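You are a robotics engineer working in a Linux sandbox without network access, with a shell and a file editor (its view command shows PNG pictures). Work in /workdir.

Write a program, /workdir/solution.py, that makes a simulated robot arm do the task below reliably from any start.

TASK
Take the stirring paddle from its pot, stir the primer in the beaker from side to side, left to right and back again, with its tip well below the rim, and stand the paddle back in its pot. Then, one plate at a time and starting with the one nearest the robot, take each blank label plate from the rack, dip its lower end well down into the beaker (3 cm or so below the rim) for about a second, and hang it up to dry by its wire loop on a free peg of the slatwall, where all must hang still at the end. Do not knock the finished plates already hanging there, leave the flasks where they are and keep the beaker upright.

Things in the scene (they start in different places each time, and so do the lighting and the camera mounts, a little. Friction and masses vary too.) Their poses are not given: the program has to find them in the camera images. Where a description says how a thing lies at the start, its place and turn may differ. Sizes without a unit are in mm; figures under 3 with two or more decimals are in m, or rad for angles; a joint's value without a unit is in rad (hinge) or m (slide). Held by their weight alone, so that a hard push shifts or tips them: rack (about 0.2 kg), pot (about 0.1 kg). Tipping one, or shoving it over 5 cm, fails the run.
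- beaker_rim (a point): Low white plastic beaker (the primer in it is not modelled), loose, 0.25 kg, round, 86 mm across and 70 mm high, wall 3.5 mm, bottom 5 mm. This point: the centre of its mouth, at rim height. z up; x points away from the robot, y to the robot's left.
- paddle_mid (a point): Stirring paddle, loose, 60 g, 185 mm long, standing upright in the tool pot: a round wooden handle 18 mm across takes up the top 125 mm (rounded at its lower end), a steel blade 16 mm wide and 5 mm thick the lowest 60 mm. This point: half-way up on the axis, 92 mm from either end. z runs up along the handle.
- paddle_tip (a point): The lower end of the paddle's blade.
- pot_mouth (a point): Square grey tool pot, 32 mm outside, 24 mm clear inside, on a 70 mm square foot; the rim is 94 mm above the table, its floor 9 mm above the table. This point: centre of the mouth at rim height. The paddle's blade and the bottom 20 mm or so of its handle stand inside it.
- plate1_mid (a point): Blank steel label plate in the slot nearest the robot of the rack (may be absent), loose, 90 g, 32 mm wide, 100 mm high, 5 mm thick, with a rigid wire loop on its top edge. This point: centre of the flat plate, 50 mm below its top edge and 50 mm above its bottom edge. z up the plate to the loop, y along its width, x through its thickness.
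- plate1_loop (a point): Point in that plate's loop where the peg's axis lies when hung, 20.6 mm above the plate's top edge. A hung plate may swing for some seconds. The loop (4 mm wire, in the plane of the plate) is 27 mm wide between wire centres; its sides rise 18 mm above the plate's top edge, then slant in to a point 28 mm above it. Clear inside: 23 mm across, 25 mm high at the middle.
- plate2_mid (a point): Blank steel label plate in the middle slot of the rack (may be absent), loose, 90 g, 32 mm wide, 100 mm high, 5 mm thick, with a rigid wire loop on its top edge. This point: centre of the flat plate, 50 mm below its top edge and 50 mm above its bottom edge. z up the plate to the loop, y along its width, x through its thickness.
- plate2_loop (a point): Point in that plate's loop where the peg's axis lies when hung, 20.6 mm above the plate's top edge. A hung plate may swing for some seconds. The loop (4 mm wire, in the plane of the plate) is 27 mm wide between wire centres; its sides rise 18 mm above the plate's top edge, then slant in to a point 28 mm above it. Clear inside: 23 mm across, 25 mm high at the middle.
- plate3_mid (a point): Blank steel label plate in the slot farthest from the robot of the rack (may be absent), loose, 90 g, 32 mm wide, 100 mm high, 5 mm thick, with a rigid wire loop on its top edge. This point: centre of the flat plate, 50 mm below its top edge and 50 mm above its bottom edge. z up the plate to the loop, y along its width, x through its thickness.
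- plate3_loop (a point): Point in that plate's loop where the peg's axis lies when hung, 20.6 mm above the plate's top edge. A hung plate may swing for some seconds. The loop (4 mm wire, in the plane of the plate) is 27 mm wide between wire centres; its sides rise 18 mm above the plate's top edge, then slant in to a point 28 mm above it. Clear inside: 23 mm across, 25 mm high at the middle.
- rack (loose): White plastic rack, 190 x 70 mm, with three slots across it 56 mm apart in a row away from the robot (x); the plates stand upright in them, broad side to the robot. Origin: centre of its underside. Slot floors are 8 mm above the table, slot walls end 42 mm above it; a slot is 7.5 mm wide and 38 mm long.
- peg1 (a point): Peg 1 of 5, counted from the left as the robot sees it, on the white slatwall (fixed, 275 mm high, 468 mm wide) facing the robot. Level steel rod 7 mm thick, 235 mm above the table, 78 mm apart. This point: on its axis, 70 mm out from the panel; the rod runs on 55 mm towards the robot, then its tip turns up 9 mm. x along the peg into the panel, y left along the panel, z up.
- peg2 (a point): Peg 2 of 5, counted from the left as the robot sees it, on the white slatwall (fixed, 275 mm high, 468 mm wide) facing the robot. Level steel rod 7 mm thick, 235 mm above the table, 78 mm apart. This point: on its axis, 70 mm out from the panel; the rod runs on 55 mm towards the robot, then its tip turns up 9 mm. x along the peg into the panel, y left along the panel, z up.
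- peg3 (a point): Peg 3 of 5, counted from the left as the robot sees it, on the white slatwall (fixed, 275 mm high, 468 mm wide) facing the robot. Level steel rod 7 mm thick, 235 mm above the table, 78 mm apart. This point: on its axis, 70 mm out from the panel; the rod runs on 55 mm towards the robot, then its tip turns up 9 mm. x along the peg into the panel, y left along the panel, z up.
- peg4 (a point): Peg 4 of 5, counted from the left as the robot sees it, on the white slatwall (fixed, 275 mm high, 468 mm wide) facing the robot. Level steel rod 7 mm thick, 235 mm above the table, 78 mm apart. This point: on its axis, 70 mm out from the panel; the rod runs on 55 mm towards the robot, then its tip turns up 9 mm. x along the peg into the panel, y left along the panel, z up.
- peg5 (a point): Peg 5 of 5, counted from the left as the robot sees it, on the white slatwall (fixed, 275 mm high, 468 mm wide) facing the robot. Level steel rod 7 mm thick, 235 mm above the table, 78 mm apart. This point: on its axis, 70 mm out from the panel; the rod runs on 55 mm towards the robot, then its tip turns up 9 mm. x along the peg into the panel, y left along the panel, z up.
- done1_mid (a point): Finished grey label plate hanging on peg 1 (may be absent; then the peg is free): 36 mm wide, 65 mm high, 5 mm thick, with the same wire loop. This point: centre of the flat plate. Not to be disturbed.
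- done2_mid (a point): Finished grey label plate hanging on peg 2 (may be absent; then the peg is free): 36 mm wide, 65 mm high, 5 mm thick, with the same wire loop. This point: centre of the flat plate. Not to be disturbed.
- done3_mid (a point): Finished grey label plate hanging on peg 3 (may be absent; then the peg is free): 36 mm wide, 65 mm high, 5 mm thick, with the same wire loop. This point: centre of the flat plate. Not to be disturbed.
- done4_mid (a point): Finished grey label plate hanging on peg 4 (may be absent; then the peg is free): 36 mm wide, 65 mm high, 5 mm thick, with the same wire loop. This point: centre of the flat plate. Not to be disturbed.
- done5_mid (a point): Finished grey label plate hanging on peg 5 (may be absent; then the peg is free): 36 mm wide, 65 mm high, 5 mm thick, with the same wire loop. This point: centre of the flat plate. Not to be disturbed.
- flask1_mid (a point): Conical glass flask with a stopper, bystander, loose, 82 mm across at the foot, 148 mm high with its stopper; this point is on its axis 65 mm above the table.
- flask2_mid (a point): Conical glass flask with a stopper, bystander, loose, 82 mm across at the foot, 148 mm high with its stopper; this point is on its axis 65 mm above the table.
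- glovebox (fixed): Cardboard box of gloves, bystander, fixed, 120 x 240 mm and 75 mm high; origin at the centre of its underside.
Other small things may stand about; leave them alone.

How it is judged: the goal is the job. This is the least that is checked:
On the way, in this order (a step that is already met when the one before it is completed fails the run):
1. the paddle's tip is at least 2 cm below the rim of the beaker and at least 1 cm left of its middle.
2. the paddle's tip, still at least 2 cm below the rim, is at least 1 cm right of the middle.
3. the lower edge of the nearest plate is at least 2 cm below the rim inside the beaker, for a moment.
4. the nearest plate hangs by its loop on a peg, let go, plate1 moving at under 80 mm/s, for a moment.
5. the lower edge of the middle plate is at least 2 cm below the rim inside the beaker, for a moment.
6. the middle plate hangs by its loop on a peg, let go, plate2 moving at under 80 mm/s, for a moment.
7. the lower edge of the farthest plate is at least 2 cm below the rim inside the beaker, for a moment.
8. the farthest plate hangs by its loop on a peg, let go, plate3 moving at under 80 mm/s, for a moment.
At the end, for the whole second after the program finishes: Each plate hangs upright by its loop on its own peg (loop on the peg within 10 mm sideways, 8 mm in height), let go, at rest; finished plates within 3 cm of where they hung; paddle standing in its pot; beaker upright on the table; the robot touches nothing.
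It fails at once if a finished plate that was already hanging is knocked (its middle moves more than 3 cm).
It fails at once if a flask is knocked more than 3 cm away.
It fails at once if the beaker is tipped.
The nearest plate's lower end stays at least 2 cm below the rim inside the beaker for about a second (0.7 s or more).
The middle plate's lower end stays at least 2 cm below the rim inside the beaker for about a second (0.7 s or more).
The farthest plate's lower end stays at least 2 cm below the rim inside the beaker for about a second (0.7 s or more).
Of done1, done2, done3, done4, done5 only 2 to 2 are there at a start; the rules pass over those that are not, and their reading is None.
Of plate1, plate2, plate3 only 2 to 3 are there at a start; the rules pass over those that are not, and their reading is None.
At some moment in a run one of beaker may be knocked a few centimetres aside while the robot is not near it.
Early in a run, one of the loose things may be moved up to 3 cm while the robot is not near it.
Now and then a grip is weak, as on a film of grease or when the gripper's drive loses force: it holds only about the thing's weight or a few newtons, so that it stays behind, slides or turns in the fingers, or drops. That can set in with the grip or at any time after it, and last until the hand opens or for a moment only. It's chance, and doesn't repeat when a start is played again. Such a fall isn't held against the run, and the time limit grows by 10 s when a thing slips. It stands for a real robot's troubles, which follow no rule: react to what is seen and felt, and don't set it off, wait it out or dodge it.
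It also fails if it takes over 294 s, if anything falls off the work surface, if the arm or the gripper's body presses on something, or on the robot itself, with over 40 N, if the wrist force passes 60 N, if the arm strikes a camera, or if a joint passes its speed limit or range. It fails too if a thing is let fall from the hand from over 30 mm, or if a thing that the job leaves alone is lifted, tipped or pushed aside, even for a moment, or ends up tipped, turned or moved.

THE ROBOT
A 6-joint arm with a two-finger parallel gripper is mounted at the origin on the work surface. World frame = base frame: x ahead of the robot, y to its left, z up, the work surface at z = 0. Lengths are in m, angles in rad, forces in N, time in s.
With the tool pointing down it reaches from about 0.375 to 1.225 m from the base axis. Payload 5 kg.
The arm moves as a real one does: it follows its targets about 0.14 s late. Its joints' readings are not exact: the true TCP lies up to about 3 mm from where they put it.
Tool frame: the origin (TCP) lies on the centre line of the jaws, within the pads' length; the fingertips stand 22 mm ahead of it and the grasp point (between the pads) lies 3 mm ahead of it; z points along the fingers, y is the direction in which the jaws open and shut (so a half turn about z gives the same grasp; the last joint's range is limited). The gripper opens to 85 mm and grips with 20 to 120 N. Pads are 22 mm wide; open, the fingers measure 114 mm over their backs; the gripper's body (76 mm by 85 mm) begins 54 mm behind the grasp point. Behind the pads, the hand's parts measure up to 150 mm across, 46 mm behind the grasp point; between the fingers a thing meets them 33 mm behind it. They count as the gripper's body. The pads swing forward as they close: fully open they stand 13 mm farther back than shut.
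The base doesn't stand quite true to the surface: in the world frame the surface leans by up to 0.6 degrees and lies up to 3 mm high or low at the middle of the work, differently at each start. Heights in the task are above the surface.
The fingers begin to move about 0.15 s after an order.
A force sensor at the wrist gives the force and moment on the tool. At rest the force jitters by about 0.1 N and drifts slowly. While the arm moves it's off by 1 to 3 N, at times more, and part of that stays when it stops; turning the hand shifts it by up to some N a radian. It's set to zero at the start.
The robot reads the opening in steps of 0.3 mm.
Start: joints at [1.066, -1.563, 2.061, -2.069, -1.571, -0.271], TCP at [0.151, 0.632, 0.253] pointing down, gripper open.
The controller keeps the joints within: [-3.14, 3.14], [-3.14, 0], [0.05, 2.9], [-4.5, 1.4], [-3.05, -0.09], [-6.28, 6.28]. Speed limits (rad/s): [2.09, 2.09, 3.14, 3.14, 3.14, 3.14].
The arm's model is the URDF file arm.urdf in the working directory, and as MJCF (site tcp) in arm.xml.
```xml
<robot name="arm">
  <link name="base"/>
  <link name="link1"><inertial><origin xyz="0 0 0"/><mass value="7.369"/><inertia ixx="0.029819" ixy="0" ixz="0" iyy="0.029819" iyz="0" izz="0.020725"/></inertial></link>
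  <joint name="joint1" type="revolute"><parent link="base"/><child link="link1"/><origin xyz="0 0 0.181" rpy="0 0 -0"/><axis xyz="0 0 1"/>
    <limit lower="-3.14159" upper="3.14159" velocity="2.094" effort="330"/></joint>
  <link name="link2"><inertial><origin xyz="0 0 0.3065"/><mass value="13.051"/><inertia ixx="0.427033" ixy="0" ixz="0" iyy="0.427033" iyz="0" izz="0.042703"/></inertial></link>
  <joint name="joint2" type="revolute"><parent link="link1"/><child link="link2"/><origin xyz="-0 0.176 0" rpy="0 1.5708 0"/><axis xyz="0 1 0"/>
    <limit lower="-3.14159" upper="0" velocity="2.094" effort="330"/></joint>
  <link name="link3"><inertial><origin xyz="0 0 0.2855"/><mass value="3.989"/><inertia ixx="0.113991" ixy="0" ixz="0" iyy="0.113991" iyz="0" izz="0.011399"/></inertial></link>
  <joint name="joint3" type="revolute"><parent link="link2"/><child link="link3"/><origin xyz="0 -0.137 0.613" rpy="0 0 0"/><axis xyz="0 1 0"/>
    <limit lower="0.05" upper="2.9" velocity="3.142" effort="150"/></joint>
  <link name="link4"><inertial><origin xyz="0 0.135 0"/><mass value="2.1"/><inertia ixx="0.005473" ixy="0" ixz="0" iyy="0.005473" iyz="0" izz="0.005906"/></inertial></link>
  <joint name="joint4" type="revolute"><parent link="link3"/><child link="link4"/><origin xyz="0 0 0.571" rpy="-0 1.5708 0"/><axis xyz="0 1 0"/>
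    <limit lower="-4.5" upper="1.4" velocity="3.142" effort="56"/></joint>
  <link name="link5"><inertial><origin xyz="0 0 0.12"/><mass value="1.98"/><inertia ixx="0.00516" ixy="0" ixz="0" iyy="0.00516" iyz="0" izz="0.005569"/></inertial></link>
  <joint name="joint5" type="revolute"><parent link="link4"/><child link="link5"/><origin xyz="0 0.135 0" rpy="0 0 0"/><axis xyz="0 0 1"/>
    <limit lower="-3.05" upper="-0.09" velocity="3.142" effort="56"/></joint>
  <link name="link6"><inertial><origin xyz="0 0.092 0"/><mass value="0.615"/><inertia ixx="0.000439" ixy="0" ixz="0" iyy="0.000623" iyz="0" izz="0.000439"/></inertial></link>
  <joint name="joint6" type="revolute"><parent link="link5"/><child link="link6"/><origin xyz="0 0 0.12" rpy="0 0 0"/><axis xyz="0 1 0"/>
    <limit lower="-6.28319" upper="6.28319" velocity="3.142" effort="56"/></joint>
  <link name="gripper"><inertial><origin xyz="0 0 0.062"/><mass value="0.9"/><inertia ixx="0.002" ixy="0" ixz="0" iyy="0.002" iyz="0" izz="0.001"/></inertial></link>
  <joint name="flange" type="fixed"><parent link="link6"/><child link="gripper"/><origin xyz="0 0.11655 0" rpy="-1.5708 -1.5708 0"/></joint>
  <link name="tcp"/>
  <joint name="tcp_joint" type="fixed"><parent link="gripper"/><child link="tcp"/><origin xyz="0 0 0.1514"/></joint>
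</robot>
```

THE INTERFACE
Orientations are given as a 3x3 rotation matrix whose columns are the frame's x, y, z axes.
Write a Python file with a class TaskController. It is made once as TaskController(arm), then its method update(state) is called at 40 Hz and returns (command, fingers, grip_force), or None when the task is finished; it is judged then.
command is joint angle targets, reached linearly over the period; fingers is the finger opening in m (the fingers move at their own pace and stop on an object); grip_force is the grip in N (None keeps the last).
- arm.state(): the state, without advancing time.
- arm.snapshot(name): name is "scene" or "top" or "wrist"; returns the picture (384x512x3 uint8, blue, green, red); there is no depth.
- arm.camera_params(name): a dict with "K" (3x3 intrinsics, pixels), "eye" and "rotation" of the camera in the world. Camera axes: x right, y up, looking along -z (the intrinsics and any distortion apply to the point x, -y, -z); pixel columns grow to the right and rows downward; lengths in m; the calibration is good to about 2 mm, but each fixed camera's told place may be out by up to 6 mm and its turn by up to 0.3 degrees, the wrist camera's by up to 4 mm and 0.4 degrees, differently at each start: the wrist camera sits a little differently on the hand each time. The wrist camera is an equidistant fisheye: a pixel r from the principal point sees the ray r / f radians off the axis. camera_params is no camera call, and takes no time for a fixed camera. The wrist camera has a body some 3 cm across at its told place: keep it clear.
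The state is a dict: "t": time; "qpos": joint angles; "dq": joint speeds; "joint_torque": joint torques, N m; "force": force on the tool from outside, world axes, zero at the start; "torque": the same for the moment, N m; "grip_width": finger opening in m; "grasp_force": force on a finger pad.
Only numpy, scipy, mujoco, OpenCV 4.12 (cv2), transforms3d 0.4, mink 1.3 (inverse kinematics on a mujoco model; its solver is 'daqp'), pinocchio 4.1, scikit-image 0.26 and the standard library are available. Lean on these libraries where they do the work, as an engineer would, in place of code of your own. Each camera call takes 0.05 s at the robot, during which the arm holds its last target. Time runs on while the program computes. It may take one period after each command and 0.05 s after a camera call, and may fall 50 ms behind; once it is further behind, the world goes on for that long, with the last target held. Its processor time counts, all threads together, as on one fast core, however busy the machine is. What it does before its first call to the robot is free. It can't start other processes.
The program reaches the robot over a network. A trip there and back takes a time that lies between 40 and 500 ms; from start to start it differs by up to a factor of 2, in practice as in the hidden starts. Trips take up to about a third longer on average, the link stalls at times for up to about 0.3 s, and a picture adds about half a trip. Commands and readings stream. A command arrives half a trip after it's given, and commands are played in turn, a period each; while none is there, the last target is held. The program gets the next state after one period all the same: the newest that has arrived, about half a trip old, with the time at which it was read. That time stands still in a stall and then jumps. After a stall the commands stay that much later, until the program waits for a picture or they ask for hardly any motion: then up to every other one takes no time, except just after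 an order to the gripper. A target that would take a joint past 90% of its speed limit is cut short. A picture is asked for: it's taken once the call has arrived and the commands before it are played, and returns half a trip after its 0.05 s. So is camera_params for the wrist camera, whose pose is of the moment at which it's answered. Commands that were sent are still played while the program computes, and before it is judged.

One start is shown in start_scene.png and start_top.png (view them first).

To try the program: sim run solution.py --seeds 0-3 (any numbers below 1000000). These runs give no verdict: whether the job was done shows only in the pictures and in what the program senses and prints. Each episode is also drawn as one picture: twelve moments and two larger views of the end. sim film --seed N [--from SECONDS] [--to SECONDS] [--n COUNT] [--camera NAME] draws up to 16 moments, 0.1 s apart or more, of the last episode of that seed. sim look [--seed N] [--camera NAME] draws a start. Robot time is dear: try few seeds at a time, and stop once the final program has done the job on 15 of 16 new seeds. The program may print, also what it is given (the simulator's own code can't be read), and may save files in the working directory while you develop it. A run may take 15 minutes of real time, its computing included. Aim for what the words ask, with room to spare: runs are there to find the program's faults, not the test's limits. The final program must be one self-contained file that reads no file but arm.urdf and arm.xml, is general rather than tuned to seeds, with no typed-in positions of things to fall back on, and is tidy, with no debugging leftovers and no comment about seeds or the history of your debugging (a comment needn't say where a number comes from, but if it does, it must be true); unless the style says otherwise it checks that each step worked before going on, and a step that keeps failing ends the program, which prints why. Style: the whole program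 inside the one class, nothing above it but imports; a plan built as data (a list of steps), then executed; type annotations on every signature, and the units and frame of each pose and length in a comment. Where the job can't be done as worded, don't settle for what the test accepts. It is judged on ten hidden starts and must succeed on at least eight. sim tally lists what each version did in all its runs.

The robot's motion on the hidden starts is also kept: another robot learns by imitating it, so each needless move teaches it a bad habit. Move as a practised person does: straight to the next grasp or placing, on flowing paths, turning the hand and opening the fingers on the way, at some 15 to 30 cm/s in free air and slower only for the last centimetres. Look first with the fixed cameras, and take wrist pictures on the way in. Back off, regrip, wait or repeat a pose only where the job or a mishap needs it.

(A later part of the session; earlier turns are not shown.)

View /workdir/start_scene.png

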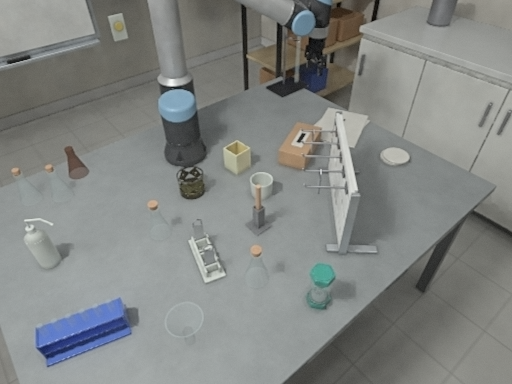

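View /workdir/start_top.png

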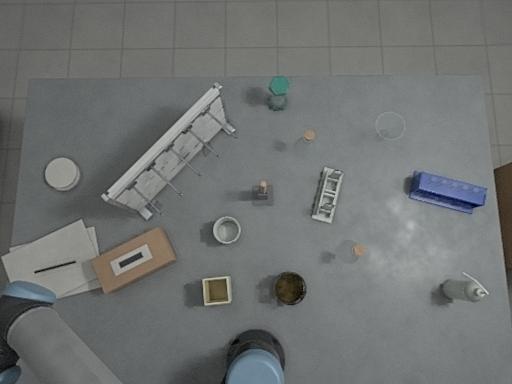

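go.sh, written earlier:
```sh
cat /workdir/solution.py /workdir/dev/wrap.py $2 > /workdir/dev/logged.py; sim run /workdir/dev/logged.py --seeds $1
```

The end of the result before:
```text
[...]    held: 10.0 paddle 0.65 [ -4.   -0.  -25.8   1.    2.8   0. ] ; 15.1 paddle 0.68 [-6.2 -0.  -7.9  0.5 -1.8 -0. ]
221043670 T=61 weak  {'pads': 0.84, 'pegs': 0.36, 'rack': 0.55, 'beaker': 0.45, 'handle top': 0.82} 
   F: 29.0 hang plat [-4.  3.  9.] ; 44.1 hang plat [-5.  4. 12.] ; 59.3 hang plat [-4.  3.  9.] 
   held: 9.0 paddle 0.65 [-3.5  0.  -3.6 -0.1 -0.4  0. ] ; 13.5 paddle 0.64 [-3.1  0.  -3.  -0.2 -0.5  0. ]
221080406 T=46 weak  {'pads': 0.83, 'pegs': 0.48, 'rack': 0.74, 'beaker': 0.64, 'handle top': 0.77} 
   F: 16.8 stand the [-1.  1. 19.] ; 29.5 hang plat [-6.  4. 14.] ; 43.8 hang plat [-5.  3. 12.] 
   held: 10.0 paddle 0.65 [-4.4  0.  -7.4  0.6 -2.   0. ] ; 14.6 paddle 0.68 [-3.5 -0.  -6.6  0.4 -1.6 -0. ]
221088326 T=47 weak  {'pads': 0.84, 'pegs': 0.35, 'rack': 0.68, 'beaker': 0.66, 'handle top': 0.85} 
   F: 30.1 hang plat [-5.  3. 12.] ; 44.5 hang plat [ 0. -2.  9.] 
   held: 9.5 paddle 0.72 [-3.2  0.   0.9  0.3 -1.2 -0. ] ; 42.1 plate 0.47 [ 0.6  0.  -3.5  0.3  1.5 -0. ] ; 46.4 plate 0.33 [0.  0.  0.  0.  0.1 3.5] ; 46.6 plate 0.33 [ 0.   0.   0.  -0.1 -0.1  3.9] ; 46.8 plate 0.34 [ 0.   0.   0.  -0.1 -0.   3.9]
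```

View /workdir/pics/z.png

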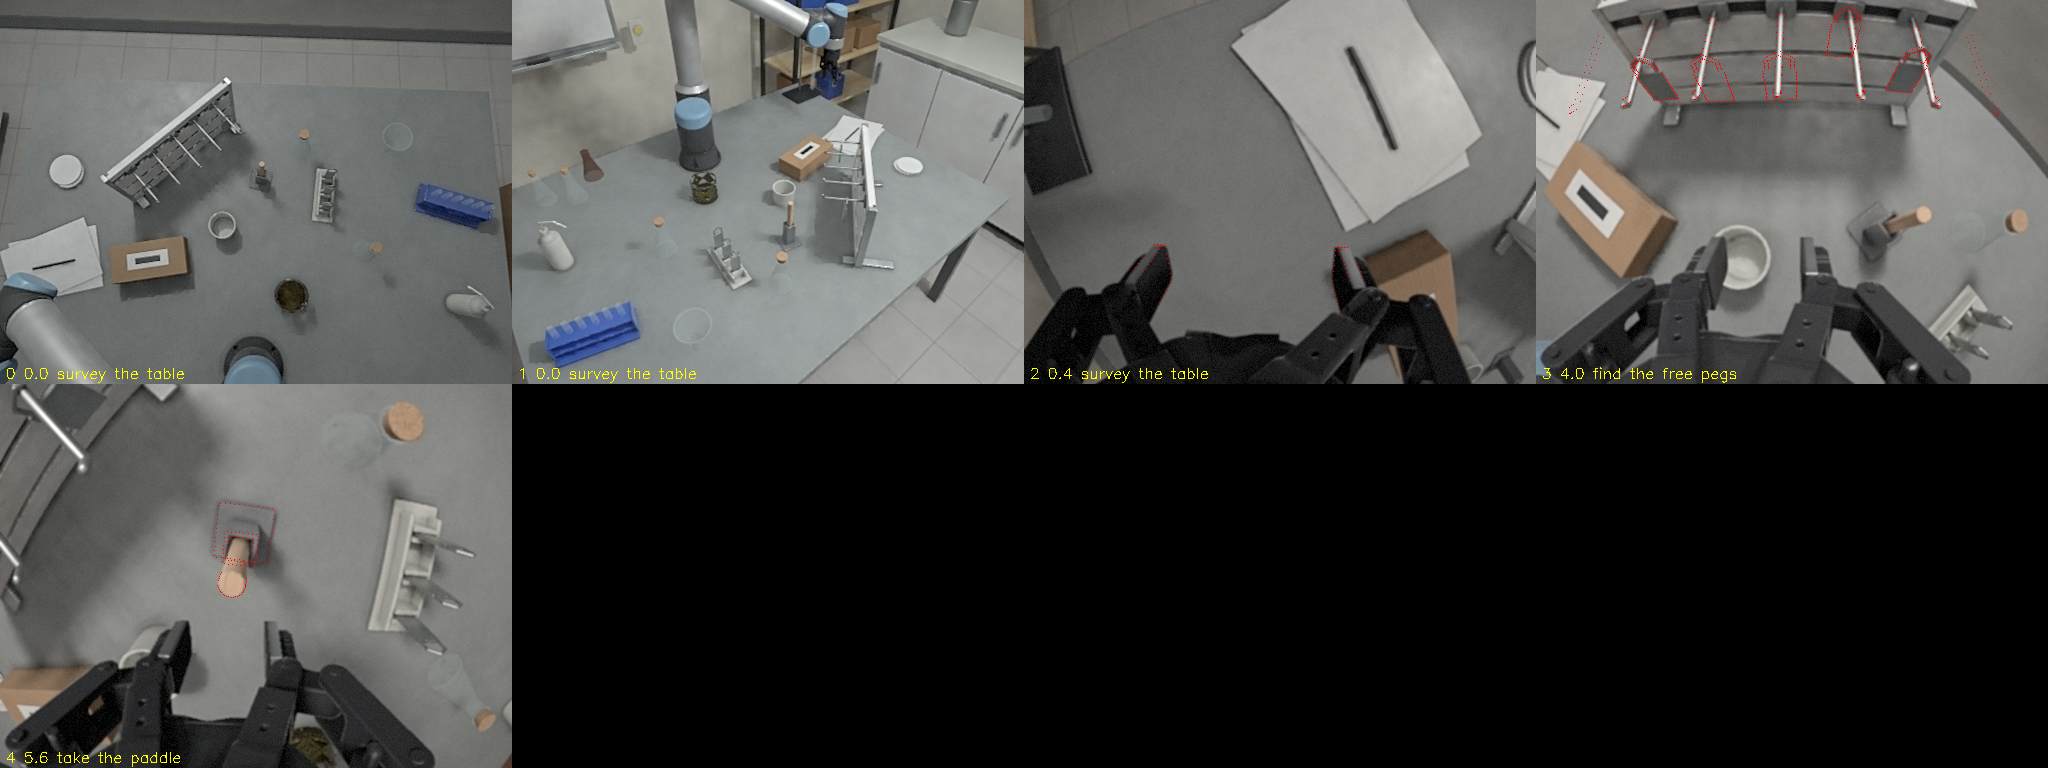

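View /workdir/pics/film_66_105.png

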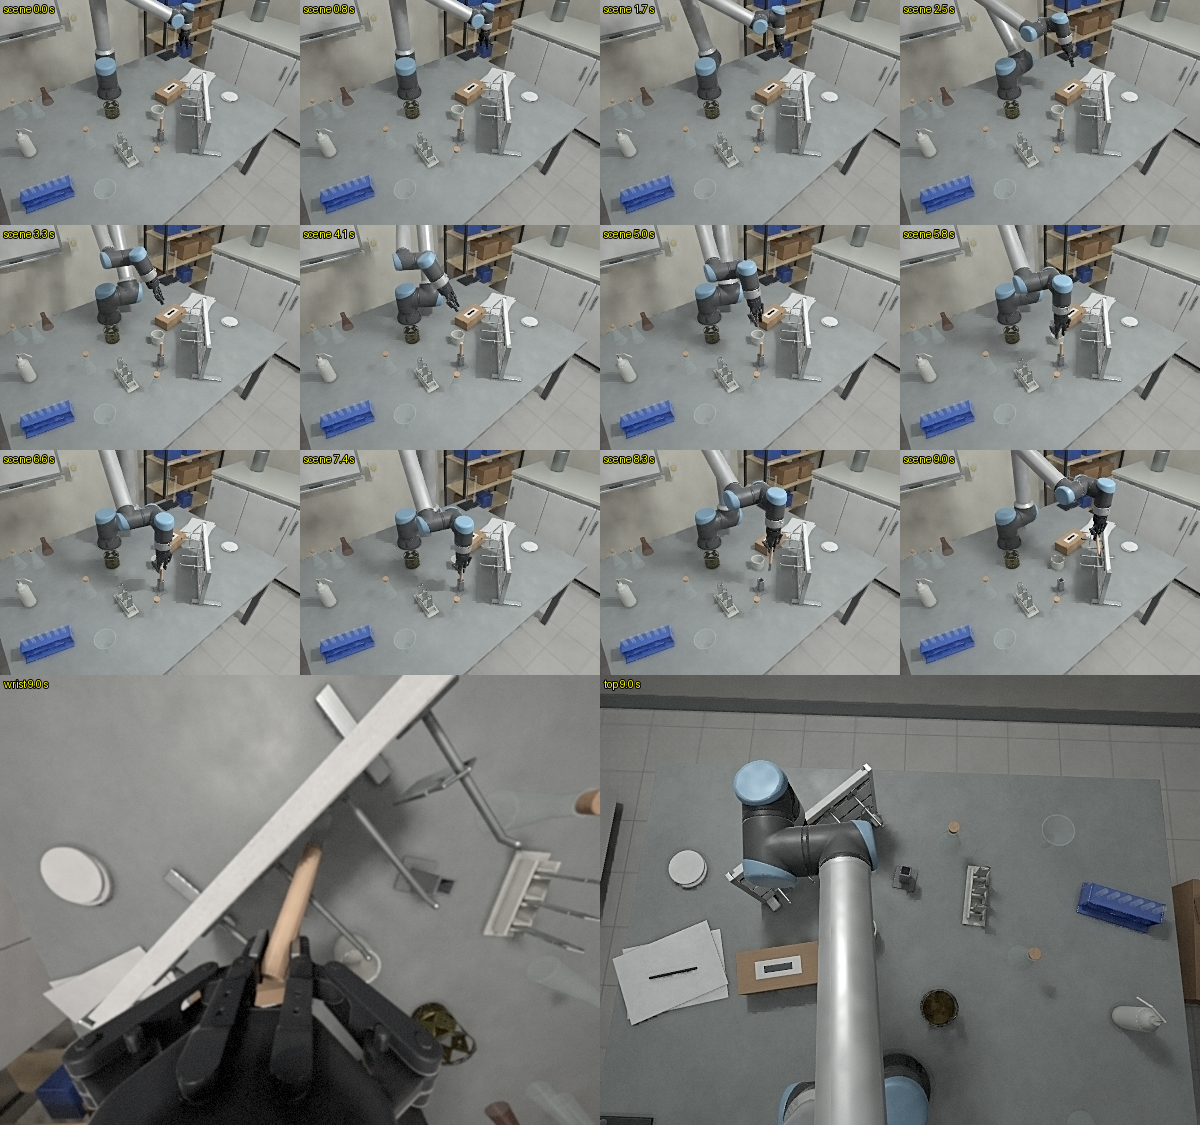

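```bash
cd /workdir && wc solution.py && sed -n 1,330p solution.py
```

```bash
cd /workdir && sed -n 331,640p solution.py
```

```bash
cd /workdir && sed -n '641,$p' solution.py
```

```bash
cd /workdir && cat dev/off.py dev/wrap.py dev/go.sh dev/ed.py dev/t.py dev/sm.py; ls data; sim tally
```

```text
 1145  8626 72253 solution.py
from collections.abc import Callable, Generator, Iterator, Sequence
from types import SimpleNamespace
from typing import Any

import cv2
import mink
import mujoco
import numpy as np
from scipy.ndimage import convolve1d
from scipy.spatial import ConvexHull
from scipy.spatial.transform import Rotation, Slerp


class TaskController:
    """Stirs the primer, then dips each blank plate and hangs it on the slatwall.

    Units are m, rad, N and s, except in the edge models, which are written in mm.
    A pose is a 4x4 matrix in the world (base) frame unless a comment names another.
    Frames of things, all with z up when the thing is upright:
      wall           on the middle peg's axis, 70 mm out from the panel; x into the panel
      rack, pot      centre of the underside; the rack's x runs along its row of slots
      beaker         centre of the rim
      plate, paddle  middle of the lower end; x points to the wrist camera's side of the hand
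    """

    class StepFailed(Exception):
        """A step's check did not pass."""

    class Dropped(StepFailed):
        """The thing is no longer between the fingers."""

    PERIOD = 0.025  # s
    FAST, NEAR, SLOW, TOUCH, CREEP = 0.27, 0.12, 0.06, 0.008, 0.003  # TCP speeds, m/s
    TURN_SPEED = 1.2  # rad/s
    GRIP, FIRM_GRIP = 30.0, 70.0  # N; the light grip gives way before a collision can do harm
    TRIES = 6  # per step

    PEGS = np.arange(2, -3, -1) * 0.078  # y of pegs 1 to 5, wall frame, m
    PEG_HEIGHT = 0.235  # above the table, m
    PEG_END = -0.069  # x of the front of a peg's upturned tip, wall frame, m
    SLOTS = (-0.056, 0.0, 0.056)  # x, rack frame, m
    SLOT_FLOOR, POT_FLOOR, POT_RIM, BEAKER_RIM = 0.008, 0.009, 0.094, 0.070  # above the table, m
    LOOP = 0.1206  # z of the peg's axis in a hung plate's frame, m
    PADDLE_LENGTH = 0.185  # m
    HIGH = 0.3  # TCP height that is clear of everything, m
    PLAY = 0.014  # by how much the jaws are wider than a fallen thing, m
    BARE = 0.6  # edge score above which a slot's walls count as uncovered
    DEPTH = 0.035  # how far below the beaker's rim a lower end goes, m

    CELL = 0.003  # of the grid on which the fixed cameras search the table, m
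    GRID_X, GRID_Y = np.arange(0.25, 1.1, CELL), np.arange(-0.7, 0.7, CELL)  # world, m

    # ------------------------------------------------------------------ plan

    def __init__(self, arm: Any) -> None:
        cv2.setNumThreads(1)
        self.arm = arm
        model = mujoco.MjModel.from_xml_path("arm.xml")
        self.solver, self.sensed = mink.Configuration(model), mink.Configuration(model)
        self.ik_task = mink.FrameTask("tcp", "site", position_cost=1.0, orientation_cost=1.0)
        self.ik_limits = [mink.ConfigurationLimit(model)]
        self.random = np.random.default_rng(0)
        self.edges = self.edge_models()

        self.state = arm.state()
        self.solver.update(self.state["qpos"])
        self.target = self.hand()  # the TCP pose last commanded
        self.fingers = self.state["grip_width"]  # the opening last commanded, m
        self.squeeze = self.GRIP
        self.free: list[int] = []  # indices of the pegs with nothing on them
        self.way_out: list[tuple[np.ndarray, float]] = []  # legs that begin the next move
        self.load: SimpleNamespace | None = None  # the thing in the hand
        # Of each thing: its width in the jaws and the z at which it is gripped (own frame, m), its pose when last
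        # seen at rest, where it was (world, m) if it got lost, whether it has been in the primer, and is put away.
        fresh = {"pose": None, "lost": None, "treated": False, "done": False}
        self.paddle = SimpleNamespace(name="paddle", width=0.018, grip_at=0.168, **fresh)
        self.plates = [SimpleNamespace(name="plate", width=0.032, grip_at=0.102, slot=x, absent=False, **fresh)
                       for x in self.SLOTS]
        self.program = self.execute(self.plan())

    def plan(self) -> list[tuple[str, Callable[..., Iterator[None]], SimpleNamespace | None]]:
        """The job as a list of (description, action, thing handled)."""
        steps = [("survey the table", self.survey, None),
                 ("find the free pegs", self.inspect_wall, None),
                 ("take the paddle", self.take_paddle, self.paddle),
                 ("stir", self.stir, self.paddle),
                 ("stand the paddle in its pot", self.stand_paddle, self.paddle),
                 ("look into the rack", self.inspect_rack, None)]
        for number, plate in enumerate(self.plates, 1):
            steps += [(f"take plate {number}", self.take_plate, plate),
                      (f"dip plate {number}", self.dip, plate),
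                      (f"hang plate {number}", self.hang, plate)]
        return steps + [("see that the plates hang still", self.finish, None)]

    def execute(self, steps: list[tuple]) -> Iterator[None]:
        """Runs the steps in turn; a dropped thing sends the plan back to the step that takes it."""
        failures = [0] * len(steps)
        index = 0
        while index < len(steps):
            description, action, thing = steps[index]
            self.attempt = failures[index]
            try:
                if thing is None:
                    yield from action()
                elif not thing.done:
                    yield from action(thing)
                index += 1
            except self.StepFailed as failure:
                failures[index] += 1
                print(f"{self.state['t']:.1f} s: could not {description}: {failure}")
                if failures[index] >= self.TRIES:
                    print(f"Stopping: the step '{description}' failed {self.TRIES} times.")
                    return
                if isinstance(failure, self.Dropped):
                    self.load, thing.lost = None, self.apply(self.hand(), thing.held[:3, 3])
                    index = next(i for i, step in enumerate(steps) if step[2] is thing)
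        print(f"{self.state['t']:.1f} s: done, {sum(not plate.absent for plate in self.plates)} plates hung.")

    def update(self, state: dict) -> tuple[np.ndarray, float, float] | None:
        self.state = state
        try:
            next(self.program)
        except StopIteration:
            return None
        return self.solver.q, self.fingers, self.squeeze

    # ----------------------------------------------------------------- steps

    def survey(self) -> Iterator[None]:
        """Finds everything roughly with the fixed cameras, and calibrates the wrist camera on the pads."""
        views = self.fixed_views()
        self.wrist = self.arm.camera_params("wrist")
        self.mount = np.linalg.inv(self.hand()) @ self.camera_pose(self.wrist)  # camera in the tool frame
        view = self.wrist_view()
        pads, score = self.fit(view, self.pad_edges(self.state["grip_width"]), view.hand, (0.008, 0.008, 0.008, 0, 0, 0))
        self.require(score > 0.5, "the wrist camera does not see the pads")
        self.mount = np.linalg.inv(pads) @ view.pose
        self.wall = self.spot_wall(views)
        self.pot, self.flasks = self.spot_paddle_and_flasks(views)
        self.overview = views[0]
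        rows, columns = np.nonzero(self.on_plane(views[0], 1 - views[0].wanted, 0.075)[::6, ::6] > 0.5)
        self.glovebox = np.c_[self.GRID_X[6 * rows], self.GRID_Y[6 * columns]]  # points all over it, world x and y, m
        panel = self.apply(self.wall, np.array([(x, y, z) for x in (0.06, 0.1) for y in (-0.24, 0.24) for z in (-0.235, 0.04)]))
        for view in views:
            cv2.fillConvexPoly(view.wanted, cv2.convexHull(np.int32(self.project(view, panel))), 0.0)
            view.wanted *= cv2.blur(self.woodiness(view), (3, 3)) > -0.3  # nothing blue
        self.rack, self.beaker = self.spot_rack(views), self.spot_beaker(views)
        yield

    def inspect_wall(self) -> Iterator[None]:
        """On the way to the pot, faces the slatwall to see which two pegs are taken."""
        self.fingers = 0.04
        yield from self.move((self.tool(self.wall @ self.pose(-0.21, 0.0, 0.10), 0.55), self.FAST))
        view = self.wrist_view()
        self.see_wall(view, 0.025, (-0.078, 0.0, 0.078))
        hanging = [self.wall @ self.pose(0.015, y) for y in self.PEGS]
        scores = [self.fit(view, self.edges["finished"], pose, (0.04, 0.001, 0.002, 0, 0, 0.15), samples=300)[1]
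                  for pose in hanging]
        order = np.argsort(scores)
        self.require(scores[order[3]] > scores[order[2]] + 0.04, "cannot tell which pegs are taken")
        self.free = [int(peg) for peg in order[:3]]

    def take_paddle(self, paddle: SimpleNamespace) -> Iterator[None]:
        if self.strayed(paddle, self.pot):
            return (yield from self.retrieve(paddle))
        self.fingers = 0.04
        floor = self.pot[:3, 3] + (0, 0, self.POT_FLOOR)
        grasp = self.paddle_grasp(floor)
        yield from self.travel(self.raised(grasp @ self.pose(-0.015), 0.075))
        view = self.wrist_view()
        guess = self.placed(floor, self.yaw(grasp))
        stand, score = self.fit(self.wood_view(view), self.edges["handle top"], guess, (0.045, 0.045, 0.003, 0, 0, 0))
        if score < 0.5 and paddle.lost is not None:
            return (yield from self.retrieve(paddle))
        self.require(score > 0.5, "the paddle is not in sight")
        guess = self.placed(stand[:3, 3] - (0, 0, self.POT_FLOOR), 0.0)
        self.pot, _ = self.fit(view, self.edges["pot"], guess, (0.012, 0.012, 0.002, 0, 0, np.pi / 4))
        paddle.pose = stand
        if paddle.treated:  # it slid home by itself
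            paddle.done = True
            return
        grasp = self.paddle_grasp(stand[:3, 3])
        paddle.pose = self.placed(stand[:3, 3], self.yaw(grasp))
        yield from self.move((self.raised(grasp, 0.04), self.NEAR), (grasp, self.NEAR), settle=False)
        self.way_out = [(self.raised(grasp, 0.125), self.FAST)]
        yield from self.grip(paddle)

    def stir(self, paddle: SimpleNamespace) -> Iterator[None]:
        if paddle.treated:
            return
        rim = yield from self.reach_beaker(paddle)
        left, right = (self.holding(self.pose(y=y, z=-self.DEPTH) @ rim) for y in (0.021, -0.021))  # world y
        touched = yield from self.move((self.raised(left, self.DEPTH), self.NEAR), (left, self.NEAR), (right, self.SLOW),
                                       (left, self.SLOW), limit=8.0, settle=False)
        self.way_out = [(self.holding(self.raised(rim, 0.05)), self.NEAR)]
        self.require(not touched, "the paddle met the beaker")
        paddle.treated = True

    def stand_paddle(self, paddle: SimpleNamespace) -> Iterator[None]:
        def stand() -> np.ndarray:
            return self.best_turn(self.pot[:3, 3] + (0, 0, self.POT_FLOOR), (0.0, 0.03, 0.06, 0.09))

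        entry = self.POT_RIM - self.POT_FLOOR
        yield from self.travel(self.holding(stand() @ self.pose(-self.stand_off(), 0, entry + 0.04)))
        view = self.wrist_view()
        self.see_load(view)
        pot, score = self.fit(view, self.edges["pot"], self.pot, (0.04, 0.04, 0.002, 0, 0, 0.3), samples=5000)
        self.require(score > 0.25, "the pot is not in sight")
        self.pot = pot
        paddle.pose = stand()
        # The camera judges depth worst, so that is the direction in which a repeated try aims off.
        seated = self.holding(paddle.pose @ self.pose(0.005 * (0, 1, -1, 2, -2, 0)[self.attempt]))
        touched = yield from self.move((self.raised(seated, entry + 0.018), self.NEAR), (self.raised(seated, entry - 0.008), 0.05 if paddle.lost is None else 0.015),
                                       (self.raised(seated, 0.03), self.NEAR), (self.raised(seated, 0.008), self.SLOW),
                                       (self.raised(seated, 0.003), 0.025), limit=6.0, settle=False)
        if self.target[2, 3] > seated[2, 3] + 0.008:
            self.way_out = [(self.raised(seated, entry + 0.025), self.NEAR)]
            raise self.StepFailed("the paddle caught on the pot")
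        yield from self.release(0.04)
        paddle.done = True
        self.way_out = [(self.raised(self.target, 0.06), self.FAST)]

    def inspect_rack(self, x: float = -0.045) -> Iterator[None]:
        """From above the point x (rack frame, m), sees which slots are filled and how the plates stand."""
        self.fingers = 0.052
        yield from self.travel(self.tool(self.rack @ self.pose(x, 0, 0.182)))
        view = self.wrist_view()
        rack, score = self.fit(view, self.edges["rack"], self.rack, (0.04, 0.04, 0.008, 0, 0, 0.2), samples=5000)
        self.require(score > 0.35, "the rack is not in sight")
        self.rack, self.rack_seen_from = rack, self.target
        waiting = [plate for plate in self.plates if not plate.done]
        for plate in waiting:
            slot = self.rack @ self.pose(plate.slot, 0, self.SLOT_FLOOR)
            # A plate hides one of its slot's two white walls.
            plate.bareness = min(self.score(view, self.edges["slot wall"], slot @ self.pose(x)) for x in (-0.00675, 0.00675))
            plate.pose, _ = self.fit(view, self.edges["racked"], slot, (0.001, 0.003, 0.001, 0, 0.04, 0), samples=300)
        barest = max(waiting, key=lambda plate: plate.bareness)
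        if barest.bareness > self.BARE and barest.lost is None and not any(plate.absent for plate in self.plates):
            barest.done = barest.absent = True

    def take_plate(self, plate: SimpleNamespace) -> Iterator[None]:
        if self.strayed(plate, self.rack @ self.pose(plate.slot)):
            return (yield from self.retrieve(plate))
        if self.rack_seen_from is not self.target:
            yield from self.inspect_rack(plate.slot)
        if plate.absent:
            return
        if plate.lost is not None and plate.bareness > self.BARE:
            return (yield from self.retrieve(plate))
        grasp = self.tool(plate.pose @ self.pose(z=plate.grip_at))
        yield from self.move((self.raised(grasp, 0.045), self.NEAR), (grasp, self.NEAR), settle=False)
        self.way_out = [(self.raised(grasp, 0.07), self.NEAR)]
        yield from self.grip(plate)

    def dip(self, plate: SimpleNamespace) -> Iterator[None]:
        if plate.treated:
            return
        rim = yield from self.reach_beaker(plate)
        touched = yield from self.move((self.holding(self.raised(rim, 0.005)), self.NEAR),
                                       (self.holding(self.raised(rim, -self.DEPTH)), self.NEAR), limit=8.0, settle=False)
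        self.way_out = [(self.holding(self.raised(rim, 0.04)), self.FAST)]
        self.require(not touched, "the plate met the beaker")
        yield from self.wait(0.85)
        plate.treated = True

    def hang(self, plate: SimpleNamespace) -> Iterator[None]:
        def at(x: float, z: float) -> np.ndarray:
            """TCP pose that puts the loop at x and z (m) from the peg's point, wall frame."""
            return self.holding(self.wall @ self.pose(x, self.PEGS[peg], z - self.LOOP))

        handle = self.apply(np.linalg.inv(self.wall), self.paddle.pose[:3, 3])  # wall frame
        in_way = (abs(handle[1] - self.PEGS) < 0.04) & (handle[0] > -0.125)
        beaker_y = self.apply(np.linalg.inv(self.wall), self.beaker[:3, 3])[1]
        peg = min(self.free, key=lambda i: (in_way[i], abs(self.PEGS[i] - beaker_y)))
        front = (self.PEG_END + handle[0] + 0.009) / 2 if in_way[peg] else -0.088
        yield from self.travel(at(-0.088, 0.105 if in_way[peg] else 0.016))
        view = self.wrist_view()
        self.see_wall(view, 0.01)
        self.see_load(view)
        back_out = [(at(x, z), self.SLOW) for x, z in ((-0.056, 0.009), (-0.066, 0.014), (front, 0.015))]
        entry = [(at(front, 0.09), self.SLOW), (at(front, 0.015), self.SLOW)] if in_way[peg] else []
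        touched = yield from self.move(*entry, (at(-0.075, 0.015), self.SLOW), (at(-0.066, 0.014), 0.045), (at(-0.056, 0.009), 0.045),
                                       (at(-0.012, 0.006), self.NEAR), (at(-0.004, 0.0015), 0.04), limit=6.0, settle=False)
        if touched:
            along = (self.target - at(0, 0))[:3, 3] @ self.wall[:3, 0]
            self.way_out = [leg for leg, x in zip(back_out, (-0.056, -0.066, -np.inf)) if x < along]
            raise self.StepFailed("the loop caught on the peg")
        touched = yield from self.move((at(-0.004, -0.007), self.TOUCH), limit=2.0)
        if not touched:  # a weak grip lets the plate come to rest unfelt
            self.see_load(self.wrist_view())
            if abs((self.hand() - at(-0.004, 0))[2, 3]) > 0.004:
                self.way_out = back_out
                raise self.StepFailed("the loop did not come to rest on the peg")
        resting, clear = self.hand() @ plate.held, at(-0.1, 0.075)
        yield from self.release(0.045)
        plate.pose, score = self.fit(self.wrist_view(), self.edges["plate"], resting, (0.005, 0.004, 0.005, 0.08, 0.15, 0.1), self.LOOP)
        lifted = self.raised(self.target, 0.065)
        self.way_out = [(lifted, self.FAST), (self.raised(clear, (lifted - clear)[2, 3]), self.FAST)]
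        if score < 0.25:
            raise self.Dropped("the plate does not hang on the peg")
        self.free.remove(peg)
        self.last_hung, plate.done = plate, True

    def finish(self) -> Iterator[None]:
        """Lifts the hand clear and watches the last plate until it has stopped swinging."""
        self.way_out = self.way_out[:1]
        if self.way_out:
            yield from self.move()
        ends = []  # of the plate's lower edge, picture by picture, world, m
        for _ in range(60):
            pose, _ = self.fit(self.wrist_view(), self.edges["plate"], self.last_hung.pose, (0, 0, 0, 0.15, 0.15, 0.2), self.LOOP, 300)
            ends.append(pose[:3, 3])
            if len(ends) >= 3 and np.ptp(ends[-3:], axis=0).max() < 0.001:
                return
            yield from self.wait(0.05)
        raise self.StepFailed("the last plate is still swinging")

    # -------------------------------------------------------- dropped things

    @staticmethod
    def strayed(thing: SimpleNamespace, home: np.ndarray) -> bool:
        """Whether the thing was lost too far from its place for it to have stayed in or slid back into it."""
        return thing.lost is not None and np.linalg.norm(thing.lost[:2] - home[:2, 3]) > 0.025

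    def retrieve(self, thing: SimpleNamespace) -> Iterator[None]:
        """Finds a dropped thing and gets a grip on it with which the job can go on.

        What is hemmed in is first moved to open table; a plate that lies too flat is first leant in the beaker.
        """
        for _ in range(6):
```

```text
            if self.load is thing:  # an earlier try broke off on the way
                yield from self.lay_in_the_open(thing)
            self.fingers = thing.width + self.PLAY
            yield from self.search(thing)
            if abs(thing.pose[2, 1]) > 0.7:
                yield from self.tip_over(thing)
                continue
            way, _ = self.rescue_way(thing)
            yield from self.travel(way[0], settle=False)
            yield from self.move((way[1], self.FAST), (way[2], self.NEAR))
            self.way_out = [(way[1], self.NEAR), (way[0], self.FAST)]
            thing.pose, score = self.fit_fallen(self.wrist_view(), thing, thing.pose)
            self.require(score > 0.35, f"the {thing.name} is not where it seemed to lie")
            way, then = self.rescue_way(thing, way[-1])
            grasp, flat = way[-1], thing.pose[2, 2] < 0.3
            if thing.pose[:3, 1] @ grasp[:3, 1] > 0:  # its x must point to the camera's side
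                thing.pose = thing.pose @ self.pose(rz=np.pi)
            self.way_out = []
            yield from self.move((self.raised(grasp, 0.03), self.NEAR), (self.raised(grasp, 0.012), self.SLOW),
                                 (self.raised(grasp, 0.006), 0.02), limit=6.0)
            by_touch = flat and thing is not self.paddle  # a flat plate leaves the fingertips no room for error
            if (yield from self.move((self.raised(grasp, -0.005), self.CREEP) if by_touch else (grasp, self.TOUCH), limit=2.0)):
                yield from self.move((self.raised(self.target, 0.0015), self.SLOW))  # the pads swing forward as they close
            self.way_out = [(self.raised(self.target, 0.015), self.SLOW), (way[1], self.NEAR), (way[0], self.FAST)]
            yield from self.grip(thing, self.FIRM_GRIP if then else self.GRIP)
            if then is None:
                return
            yield from then(thing)
        raise self.StepFailed(f"the {thing.name} cannot be gripped as the job needs")

    def search(self, thing: SimpleNamespace) -> Iterator[None]:
        """Looks down round the place of the loss until the thing is seen clearly, or takes the best of all looks."""
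        here = self.placed(thing.lost, np.arctan2(thing.lost[1], thing.lost[0]))
        places = [self.apply(here, np.array((x, y, 0))) for x, y in ((0, 0), (0, 0.15), (0, -0.15), (0.12, 0), (-0.12, 0))]
        looks = [self.pose(rz=np.arctan2(y, x)) @ self.pose(max(np.hypot(x, y) - 0.04, 0.36), 0, self.HIGH) for x, y, _ in places]
        to_beaker = np.linalg.norm(thing.lost[:2] - self.beaker[:2, 3])
        if to_beaker < 0.25:
            looks.insert(int(to_beaker > 0.05), self.placed((*self.beaker[:2, 3], self.HIGH - 0.04), self.heading(self.target)))
        best = 0.0
        for look in looks:
            self.way_out = self.way_out or [(self.raised(self.target, max(self.HIGH - 0.04 - self.target[2, 3], 0)), self.FAST)]
            yield from self.travel(self.tool(look))
            pose, score = self.spot_fallen(self.wrist_view(), thing)
            if score > best:
                thing.pose, best = pose, score
            if best > (0.65 if thing is self.paddle else 0.43):
                break
        self.require(best > (0.5 if thing is self.paddle else 0.35), f"the dropped {thing.name} is nowhere in sight")
        thing.lost = self.apply(thing.pose, np.array((0, 0, 0.05)))

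    def spot_fallen(self, view: SimpleNamespace, thing: SimpleNamespace) -> tuple[np.ndarray, float]:
        """The likeliest pose of the thing, leaning in the beaker or lying on the table, in a view from above; and its score."""
        self.see_beaker(view, 0.07)
        source, edges = self.wood_view(view) if thing is self.paddle else view, self.edges[f"fallen {thing.name}"]
        fingertips = int(self.project(view, self.apply(view.hand, np.array((0.011, 0, 0.025))))[1])  # picture row
        rim = np.int32(self.project(view, self.apply(self.beaker, self.arc(41.2, 0, 40, True)[:, :3])).round())
        for field in source.fields:
            field[fingertips:] = 0
            cv2.polylines(field, [rim], True, (0, 0, 0, 0), 7)
        eye, centre = view.pose[:3, 3], self.apply(view.hand, np.array((0.04, 0, 0)))

        def best_of(*families: np.ndarray) -> tuple[np.ndarray, float]:
            poses = [self.fit_fallen(view, thing, guess)[0] for family in families
                     for guess in self.likeliest(source, edges, family[self.facing(eye, family) > 0.22])]
            return max(((pose, self.score(source, edges, pose) * (self.facing(eye, pose) > 0.18)) for pose in poses), key=lambda fit: fit[1])

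        leaning = np.array([self.leaning(thing, azimuth, lean) for azimuth in np.arange(0, 2 * np.pi, 0.1) for lean in np.arange(0.15, 0.95, 0.06)])
        if thing is self.paddle:
            pose, score = best_of(leaning, self.lying(centre, 0.009, 0.122, 0.0))
        else:
            steps = np.arange(-0.024, 0.025, 0.004)
            upright = np.array([self.beaker @ self.pose(x, y, -0.065, rz=yaw) for x in steps for y in steps for yaw in np.arange(0, 2 * np.pi, 0.2)])
            pose, score = best_of(leaning, upright, self.lying(centre, 0.0025, 0.065, 0.0))
            if score < 0.35:  # it may stand on a long edge, and then looks like any other line
                self.blank(source, self.rack, (-0.1, 0.1), (-0.042, 0.042), (0, 0.05))
                self.blank(source, self.wall, (0.06, 0.11), (-0.25, 0.25), (-0.235, 0.045))
                for y in self.PEGS:
                    self.blank(source, self.wall, (-0.072, 0.07), (y - 0.008, y + 0.008), (-0.004, 0.01))
                pose, score = best_of(*[self.lying(centre, 0.016, 0.065, roll) for roll in (-np.pi / 2, np.pi / 2)])
                score = min(0.7 * score, 0.33 + 0.08 * score)
        if thing is self.paddle and pose[2, 2] < 0.3:  # the handle looks the same from both ends
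            blades = [self.edges["blade"] * np.r_[1, share, np.ones(8)] for share in (0.4, 0.7, 1.0)]
            pose = max((pose, pose @ self.pose(z=0.245, rx=np.pi)), key=lambda end: max(self.score(view, blade, end) for blade in blades))
        return pose, score

    def blank(self, view: SimpleNamespace, frame: np.ndarray, *spans: tuple[float, float]) -> None:
        """Wipes out the edges that a view shows of a box, given by its spans along a frame's axes (m)."""
        points = np.stack(np.meshgrid(*[np.linspace(*span, 5) for span in spans]), axis=-1).reshape(-1, 3)
        outline = cv2.convexHull(np.int32(self.project(view, self.apply(frame, points))))
        for field in view.fields:
            cv2.fillConvexPoly(field, outline, (0, 0, 0, 0))

    @staticmethod
    def facing(eye: np.ndarray, poses: np.ndarray) -> np.ndarray:
        """How squarely a camera at a world point sees the things' x side, up to 1; edge on, any line would match a plate."""
        sight = eye - poses[..., :3, 3] - 0.09 * poses[..., :3, 2]
        return (poses[..., :3, 0] * sight).sum(axis=-1) / np.linalg.norm(sight, axis=-1)

    def leaning(self, thing: SimpleNamespace, azimuth: float, lean: float) -> np.ndarray:
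        """The thing standing in the beaker and resting on its rim, leaning (rad) towards an azimuth, x upwards."""
        touch = 0.0395 - 0.009 / np.cos(lean) if thing is self.paddle else 0.036 - 0.0025 / np.cos(lean)  # from the middle, m
        return self.beaker @ self.pose(rz=azimuth) @ self.pose(touch - 0.064 * np.tan(lean), 0, -0.064, ry=lean) @ self.pose(rz=np.pi)

    def lying(self, centre: np.ndarray, height: float, middle: float, roll: float) -> np.ndarray:
        """Poses on the free table all round a world point, of a thing whose point z = `middle` lies at `height` (m).

        At no `roll` (rad) its x points up.
        """
        steps = np.arange(-0.17, 0.17, 0.005)
        spots = np.array([(x, y, 0) for x in steps for y in steps]) + (*centre[:2], self.pot[2, 3])
        on_rack = (abs(self.apply(np.linalg.inv(self.rack), spots)[:, :2]) < (0.105, 0.045)).all(axis=1)
        x, y, _ = self.apply(np.linalg.inv(self.wall), spots).T
        in_wall = (x > 0.045) & (abs(y) < 0.27)
        spots = spots[~on_rack & ~in_wall & (np.linalg.norm(spots[:, :2] - self.beaker[:2, 3], axis=1) > 0.05)]
        turned = np.array([self.pose(z=height, rz=yaw) @ self.pose(ry=-np.pi / 2) @ self.pose(z=-middle, rz=roll)
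                           for yaw in np.arange(0, 2 * np.pi, 0.1)])
        poses = np.repeat(turned[None], len(spots), axis=0)
        poses[..., :3, 3] += spots[:, None]
        return poses.reshape(-1, 4, 4)

    def likeliest(self, view: SimpleNamespace, edges: np.ndarray, poses: np.ndarray) -> list[np.ndarray]:
        """Of many poses of a model, the few distinct ones that best match the picture's edges."""
        if len(poses) == 0:
            return []
        edges, scores = edges[::len(edges) // 25], []
        for batch in np.array_split(poses, len(poses) // 5000 + 1):
            axes = batch[:, :3, :3].transpose(0, 2, 1)
            points = edges[:, :3] @ axes + batch[:, None, :3, 3]
            pixels = self.project(view, points)
            along = self.project(view, points + 0.001 * edges[:, 3:6] @ axes) - pixels
            doubled = 2 * np.arctan2(along[..., 1], along[..., 0])
            found = cv2.remap(view.fields[0], np.float32(pixels), None, cv2.INTER_LINEAR)
            scores.append(-(found[..., 0] * np.cos(doubled) + found[..., 1] * np.sin(doubled)).mean(axis=1))
        poses, best = poses[np.argsort(-np.concatenate(scores))[:2000]], []
        while len(poses) and len(best) < 7:
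            best.append(poses[0])
            poses = poses[np.linalg.norm((poses - poses[0])[:, :3, 2:] * (0.1, 1), axis=(1, 2)) > 0.018]
        return best

    def fit_fallen(self, view: SimpleNamespace, thing: SimpleNamespace, guess: np.ndarray) -> tuple[np.ndarray, float]:
        if self.facing(view.pose[:3, 3], guess) < 0:
            guess = guess @ self.pose(rz=np.pi)
        source, twist = (self.wood_view(view), 0.0) if thing is self.paddle else (view, 0.25)
        if guess[2, 2] > 0.3:
            reach = (0.004, 0.008, 0.005, 0.15, 0.08, twist)
        elif abs(guess[2, 1]) > 0.7:
            reach = (0.008, 0.002, 0.01, 0, 0.12, 0)
        else:
            reach = (0.002, 0.008, 0.01, 0.12, 0.02, 0)
        return self.fit(source, self.edges[f"fallen {thing.name}"], guess, reach, 0.08)

    def way_in(self, grasp: np.ndarray, under_pegs: bool) -> list[np.ndarray]:
        """TCP poses from high above to a grasp: top, corner, look-out and the grasp itself."""
        corner = grasp @ self.pose(z=-0.2) if under_pegs else self.raised(grasp @ self.pose(z=-0.04), 0.06)
        look = grasp @ self.pose(z=-0.075) if under_pegs else self.raised(grasp @ self.pose(z=-0.04), 0.035)
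        return [self.raised(corner, max(self.HIGH - corner[2, 3], 0.01)), corner, look, grasp]

    def way_cost(self, way: list[np.ndarray], thing: SimpleNamespace) -> float:
        halfway = [(a + b) / 2 for a, b in zip(way, way[1:])]
        return self.crowding(way + halfway, thing.width + self.PLAY, thing) + np.arccos(-way[0][2, 2])

    def rescue_way(self, thing: SimpleNamespace, like: np.ndarray | None = None) -> tuple[list[np.ndarray], Callable | None]:
        """The best way in to a fallen thing, turned `like` a TCP pose if one is given, and what must follow that grip."""
        flat = thing.pose[2, 2] < 0.3
        # The fingertips stay above this z, m.
        floor = thing.pose[2, 3] - (0.004 if thing is self.paddle else 0.0025) if flat else self.beaker[2, 3] + 0.002
        length = self.PADDLE_LENGTH if thing is self.paddle else 0.13
        ends = self.apply(np.linalg.inv(self.wall) @ thing.pose, np.array([(0, 0, 0), (0, 0, length)]))  # wall frame
        under_pegs = flat and ((ends[:, 0] > -0.085) & (abs(ends[:, 1]) < 0.25)).any()
        # Grips as (z on the thing in m, the hand's tilt from its axis towards the vertical in rad, what follows, cost).
        if thing is self.paddle:
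            grips = [(0.165, tilt, None, 2 * tilt) for tilt in (0.0, 0.15, 0.35, 0.55, 0.8)] + [(0.13, tilt, None, 4) for tilt in (0.8, 1.0)]
        elif flat:
            grips = [(z, tilt, self.lean_in_beaker, 4 + 2 * tilt) for z in (0.085, 0.07) for tilt in (0.8, 1.05, 1.22)]
        else:
            grips = [(thing.grip_at, 0.0, None, 0)] + [(z, tilt, self.lean_in_beaker, 8) for z in (0.102, 0.11) for tilt in (0.4, 0.8)]
        if flat:
            grips += [(z, tilt, self.lay_in_the_open, 14) for z in length * np.array((0.12, 0.4, 0.65)) for tilt in np.linspace(0.77, 2.37, 9)]
        options = []
        for z, tilt, then, cost in grips:
            for flip, side in ((0.0, -1), (np.pi, 1)):
                grasp = self.tool(thing.pose @ self.pose(z=z, rz=flip), side * np.copysign(tilt, thing.pose[2, 0]))
                lowest = self.apply(grasp, np.array([(x, 0, 0.022) for x in (-0.011, 0.011)]))[:, 2].min()
                back = max(floor - lowest, 0) / max(-grasp[2, 2], 0.1)
                if -grasp[2, 2] > 0.68 and back < (0.03 if flat else 0.02 if then else 0.008):
                    way = self.way_in(grasp @ self.pose(z=-back), under_pegs)
                    if like is None:  # the look on the way in must not see the thing end on
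                        unfit = 20 * (abs(self.facing((way[2] @ self.mount)[:3, 3], thing.pose)) < 0.2)
                    else:
                        unfit = 100 * max(np.linalg.norm((grasp - like)[:3, :3]) - 0.35, 0)
                    options.append((cost + self.way_cost(way, thing), unfit, way, then))
        cost, _, way, then = min(options, key=lambda option: option[0] + option[1], default=(np.inf, 0, [], None))
        self.require(cost < (30 if like is None else 37), f"there is no room for the hand where the {thing.name} lies")
        return way, then

    def tip_over(self, plate: SimpleNamespace) -> Iterator[None]:
        """Pushes a plate that has landed on its long edge over with the fingertips, to the side with more room."""
        middle = self.apply(plate.pose, np.array((0, 0, 0.055))) + (0, 0, 0.024)
        sides = [self.placed(middle, self.yaw(plate.pose) + turn) for turn in (0, np.pi)]
        things = np.array(self.uprights(plate))
        side = max(sides, key=lambda side: (np.linalg.norm(things[:, :2] - (side @ self.pose(0.03))[:2, 3], axis=1) - things[:, 3]).min())
        ways = [self.way_in(self.tool(side @ self.pose(-0.024, rz=flip)), False) for flip in (0, np.pi)]
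        way = min(ways, key=lambda way: self.way_cost(way, plate))
        self.require(self.way_cost(way, plate) < 16, "there is no room for the hand where the plate stands")
        self.fingers = 0.0
        yield from self.travel(way[0], settle=False)
        yield from self.move((way[1], self.FAST), (way[3], self.SLOW), (self.pose(*0.026 * side[:3, 0]) @ way[3], 0.04), limit=6.0)
        self.way_out = [(way[1], self.NEAR), (way[0], self.FAST)]

    def lay_in_the_open(self, thing: SimpleNamespace) -> Iterator[None]:
        """Lays the load down again on bare table, turned so that the hand can come at its upper end."""
        grey = self.on_plane(self.overview, self.overview.grey, 0.0)
        bare = np.uint8(np.linalg.norm(self.gradient(cv2.blur(grey, (3, 3))), axis=2) < 0.025)
        room = cv2.distanceTransform(bare, cv2.DIST_L2, 5) * self.CELL  # to the nearest edge in the first top picture, m
        x, y = np.meshgrid(self.GRID_X, self.GRID_Y, indexing="ij")
        for there_x, there_y, _, radius in self.uprights(thing):
            room = np.minimum(room, np.hypot(x - there_x, y - there_y) - radius)
        before_wall = self.apply(np.linalg.inv(self.wall), np.dstack([x, y, 0 * x]))[..., 0] < -0.16
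        merit = np.minimum(room, 0.11) - 0.08 * np.hypot(x - thing.lost[0], y - thing.lost[1])
        _, x, y = self.peak(np.where(before_wall & (abs(np.hypot(x, y) - 0.6) < 0.18), merit, -1))
        middle = 0.092 if thing is self.paddle else 0.065
        level = thing.pose.copy()
        level[:2, 3] -= self.apply(thing.pose, np.array((0, 0, middle)))[:2]

        def cost(pose: np.ndarray) -> float:
            grips = [self.raised(self.tool(pose @ self.pose(z=0.165 if thing is self.paddle else 0.085, rz=flip), side * (0.8 if thing is self.paddle else 1.15) * np.sign(pose[2, 0])), 0.02)
                     for flip, side in ((0.0, -1), (np.pi, 1))]
            return (self.way_cost(self.way_in(self.holding(pose), False), thing)
                    + min(self.way_cost(self.way_in(grip, False), thing) for grip in grips))

        pose = min((self.placed((x, y, 0), turn) @ level for turn in np.arange(0, 2 * np.pi, 0.2)), key=cost)
        yield from self.set_down(thing, pose)

    def set_down(self, thing: SimpleNamespace, pose: np.ndarray) -> Iterator[None]:
        """Lowers the load to a pose, or until it is felt to rest, and lets go."""
        hand = self.holding(pose)
        above = self.raised(hand, self.HIGH - hand[2, 3])
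        yield from self.travel(above, settle=False)
        yield from self.move((self.raised(hand, 0.07), self.FAST), (self.raised(hand, 0.015), self.SLOW), (self.raised(hand, 0.006), 0.02))
        yield from self.move((self.raised(hand, -0.002), self.CREEP), limit=2.0)
        yield from self.release(thing.width + self.PLAY)
        self.way_out = [(self.target @ self.pose(z=-0.04), self.NEAR), (above, self.FAST)]
        thing.lost = self.apply(pose, np.array((0, 0, 0.05)))

    def lean_in_beaker(self, thing: SimpleNamespace) -> Iterator[None]:
        """Stands the load in the beaker, leaning a little, where there is room both to let go and to grip it anew."""
        def cost(pose: np.ndarray) -> float:
            regrips = [self.tool(pose @ self.pose(z=thing.grip_at, rz=flip)) for flip in (0, np.pi)]
            hand = self.holding(pose)
            return (5 * np.arccos(-hand[2, 2]) + self.crowding([self.raised(hand, z) for z in (0, 0.05, 0.1, 0.2)], thing.width + self.PLAY, thing)
                    + min(self.crowding([regrip], thing.width + self.PLAY, thing) for regrip in regrips))

        beside = self.placed((*self.beaker[:2, 3], self.HIGH), self.heading(self.target)) @ self.pose(-0.03, -0.1)
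        yield from self.travel(self.tool(beside))
        self.require(self.see_beaker(self.wrist_view(), 0.08), "the beaker is not in sight")
        pose = min((self.leaning(thing, azimuth, 0.2) @ self.pose(rz=flip) for azimuth in np.arange(0, 2 * np.pi, 0.2)
                    for flip in (0, np.pi)), key=cost)
        yield from self.set_down(thing, pose)

    # ------------------------------------------------------- parts of steps

    def reach_beaker(self, thing: SimpleNamespace) -> Generator[None, None, np.ndarray]:
        """Brings the load over the beaker and looks; returns the rim's pose, turned as the load should be."""
        def rim() -> np.ndarray:
            return self.best_turn(self.beaker[:3, 3], (-self.DEPTH, 0.0, 0.04))

        for extra in (0.0, 0.06):  # a beaker knocked towards the robot hides behind the load
            yield from self.travel(self.holding(rim() @ self.pose(-self.stand_off() - extra, 0, 0.045 + extra)))
            view = self.wrist_view()
            self.see_load(view)
            if self.see_beaker(view, 0.075 + extra):
                return rim()
        raise self.StepFailed("the beaker is not in sight")

    def best_turn(self, point: np.ndarray, lifts: Sequence[float]) -> np.ndarray:
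        """The load's upright pose at a world point, turned as little as gives the hand room at these lifts (m) above it."""
        now = self.yaw(self.target @ self.load.held)
        return self.placed(point, now + min(np.arange(-15, 16) * 0.2, key=lambda turn: abs(turn) + self.crowding(
            [self.holding(self.placed(point + (0, 0, lift), now + turn)) for lift in lifts], self.load.width + 0.015, self.load)))

    def stand_off(self) -> float:
        """How far short of a target (m) the load must stay for the camera to see past it and the fingers."""
        return 0.022 + 0.09 * self.load.held[0, 2]

    def paddle_grasp(self, stand: np.ndarray) -> np.ndarray:
        """The plainest TCP pose on the paddle standing at a world point (m) that keeps the hand clear of the pegs."""
        point = stand + (0, 0, self.paddle.grip_at)
        outward = np.arctan2(point[1], point[0])
        options = [(abs(turn) + 3 * tilt, self.tool(self.placed(point, outward + turn), tilt))
                   for turn in np.arange(-1.2, 1.21, 0.2) for tilt in (0.0, 0.3, 0.55, 0.8)]
        return min(options, key=lambda option: option[0] + self.crowding(
            [self.raised(option[1], z) for z in (0.0, 0.03, 0.06, 0.09)], 0.04, self.paddle))[1]

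    def grip(self, thing: SimpleNamespace, force: float = GRIP) -> Iterator[None]:
        self.fingers, self.squeeze = 0.0, force
        widths = []
        for _ in range(80):
            yield
            widths.append(self.state["grip_width"])
            if self.state["grasp_force"] > 10 and np.ptp(widths[-3:]) < 0.0005:
                break
        if abs(widths[-1] - thing.width) > 0.007:
            yield from self.release(thing.width + 0.02)
            raise self.StepFailed(f"the fingers closed to {widths[-1] * 1000:.0f} mm")
        thing.held = np.linalg.inv(self.hand()) @ thing.pose  # in the tool frame
        thing.held[1, 3] = 0.0  # the jaws centre it
        self.load, self.gripped_width = thing, widths[-1]

    def release(self, opening: float) -> Iterator[None]:
        self.load, self.fingers = None, opening
```

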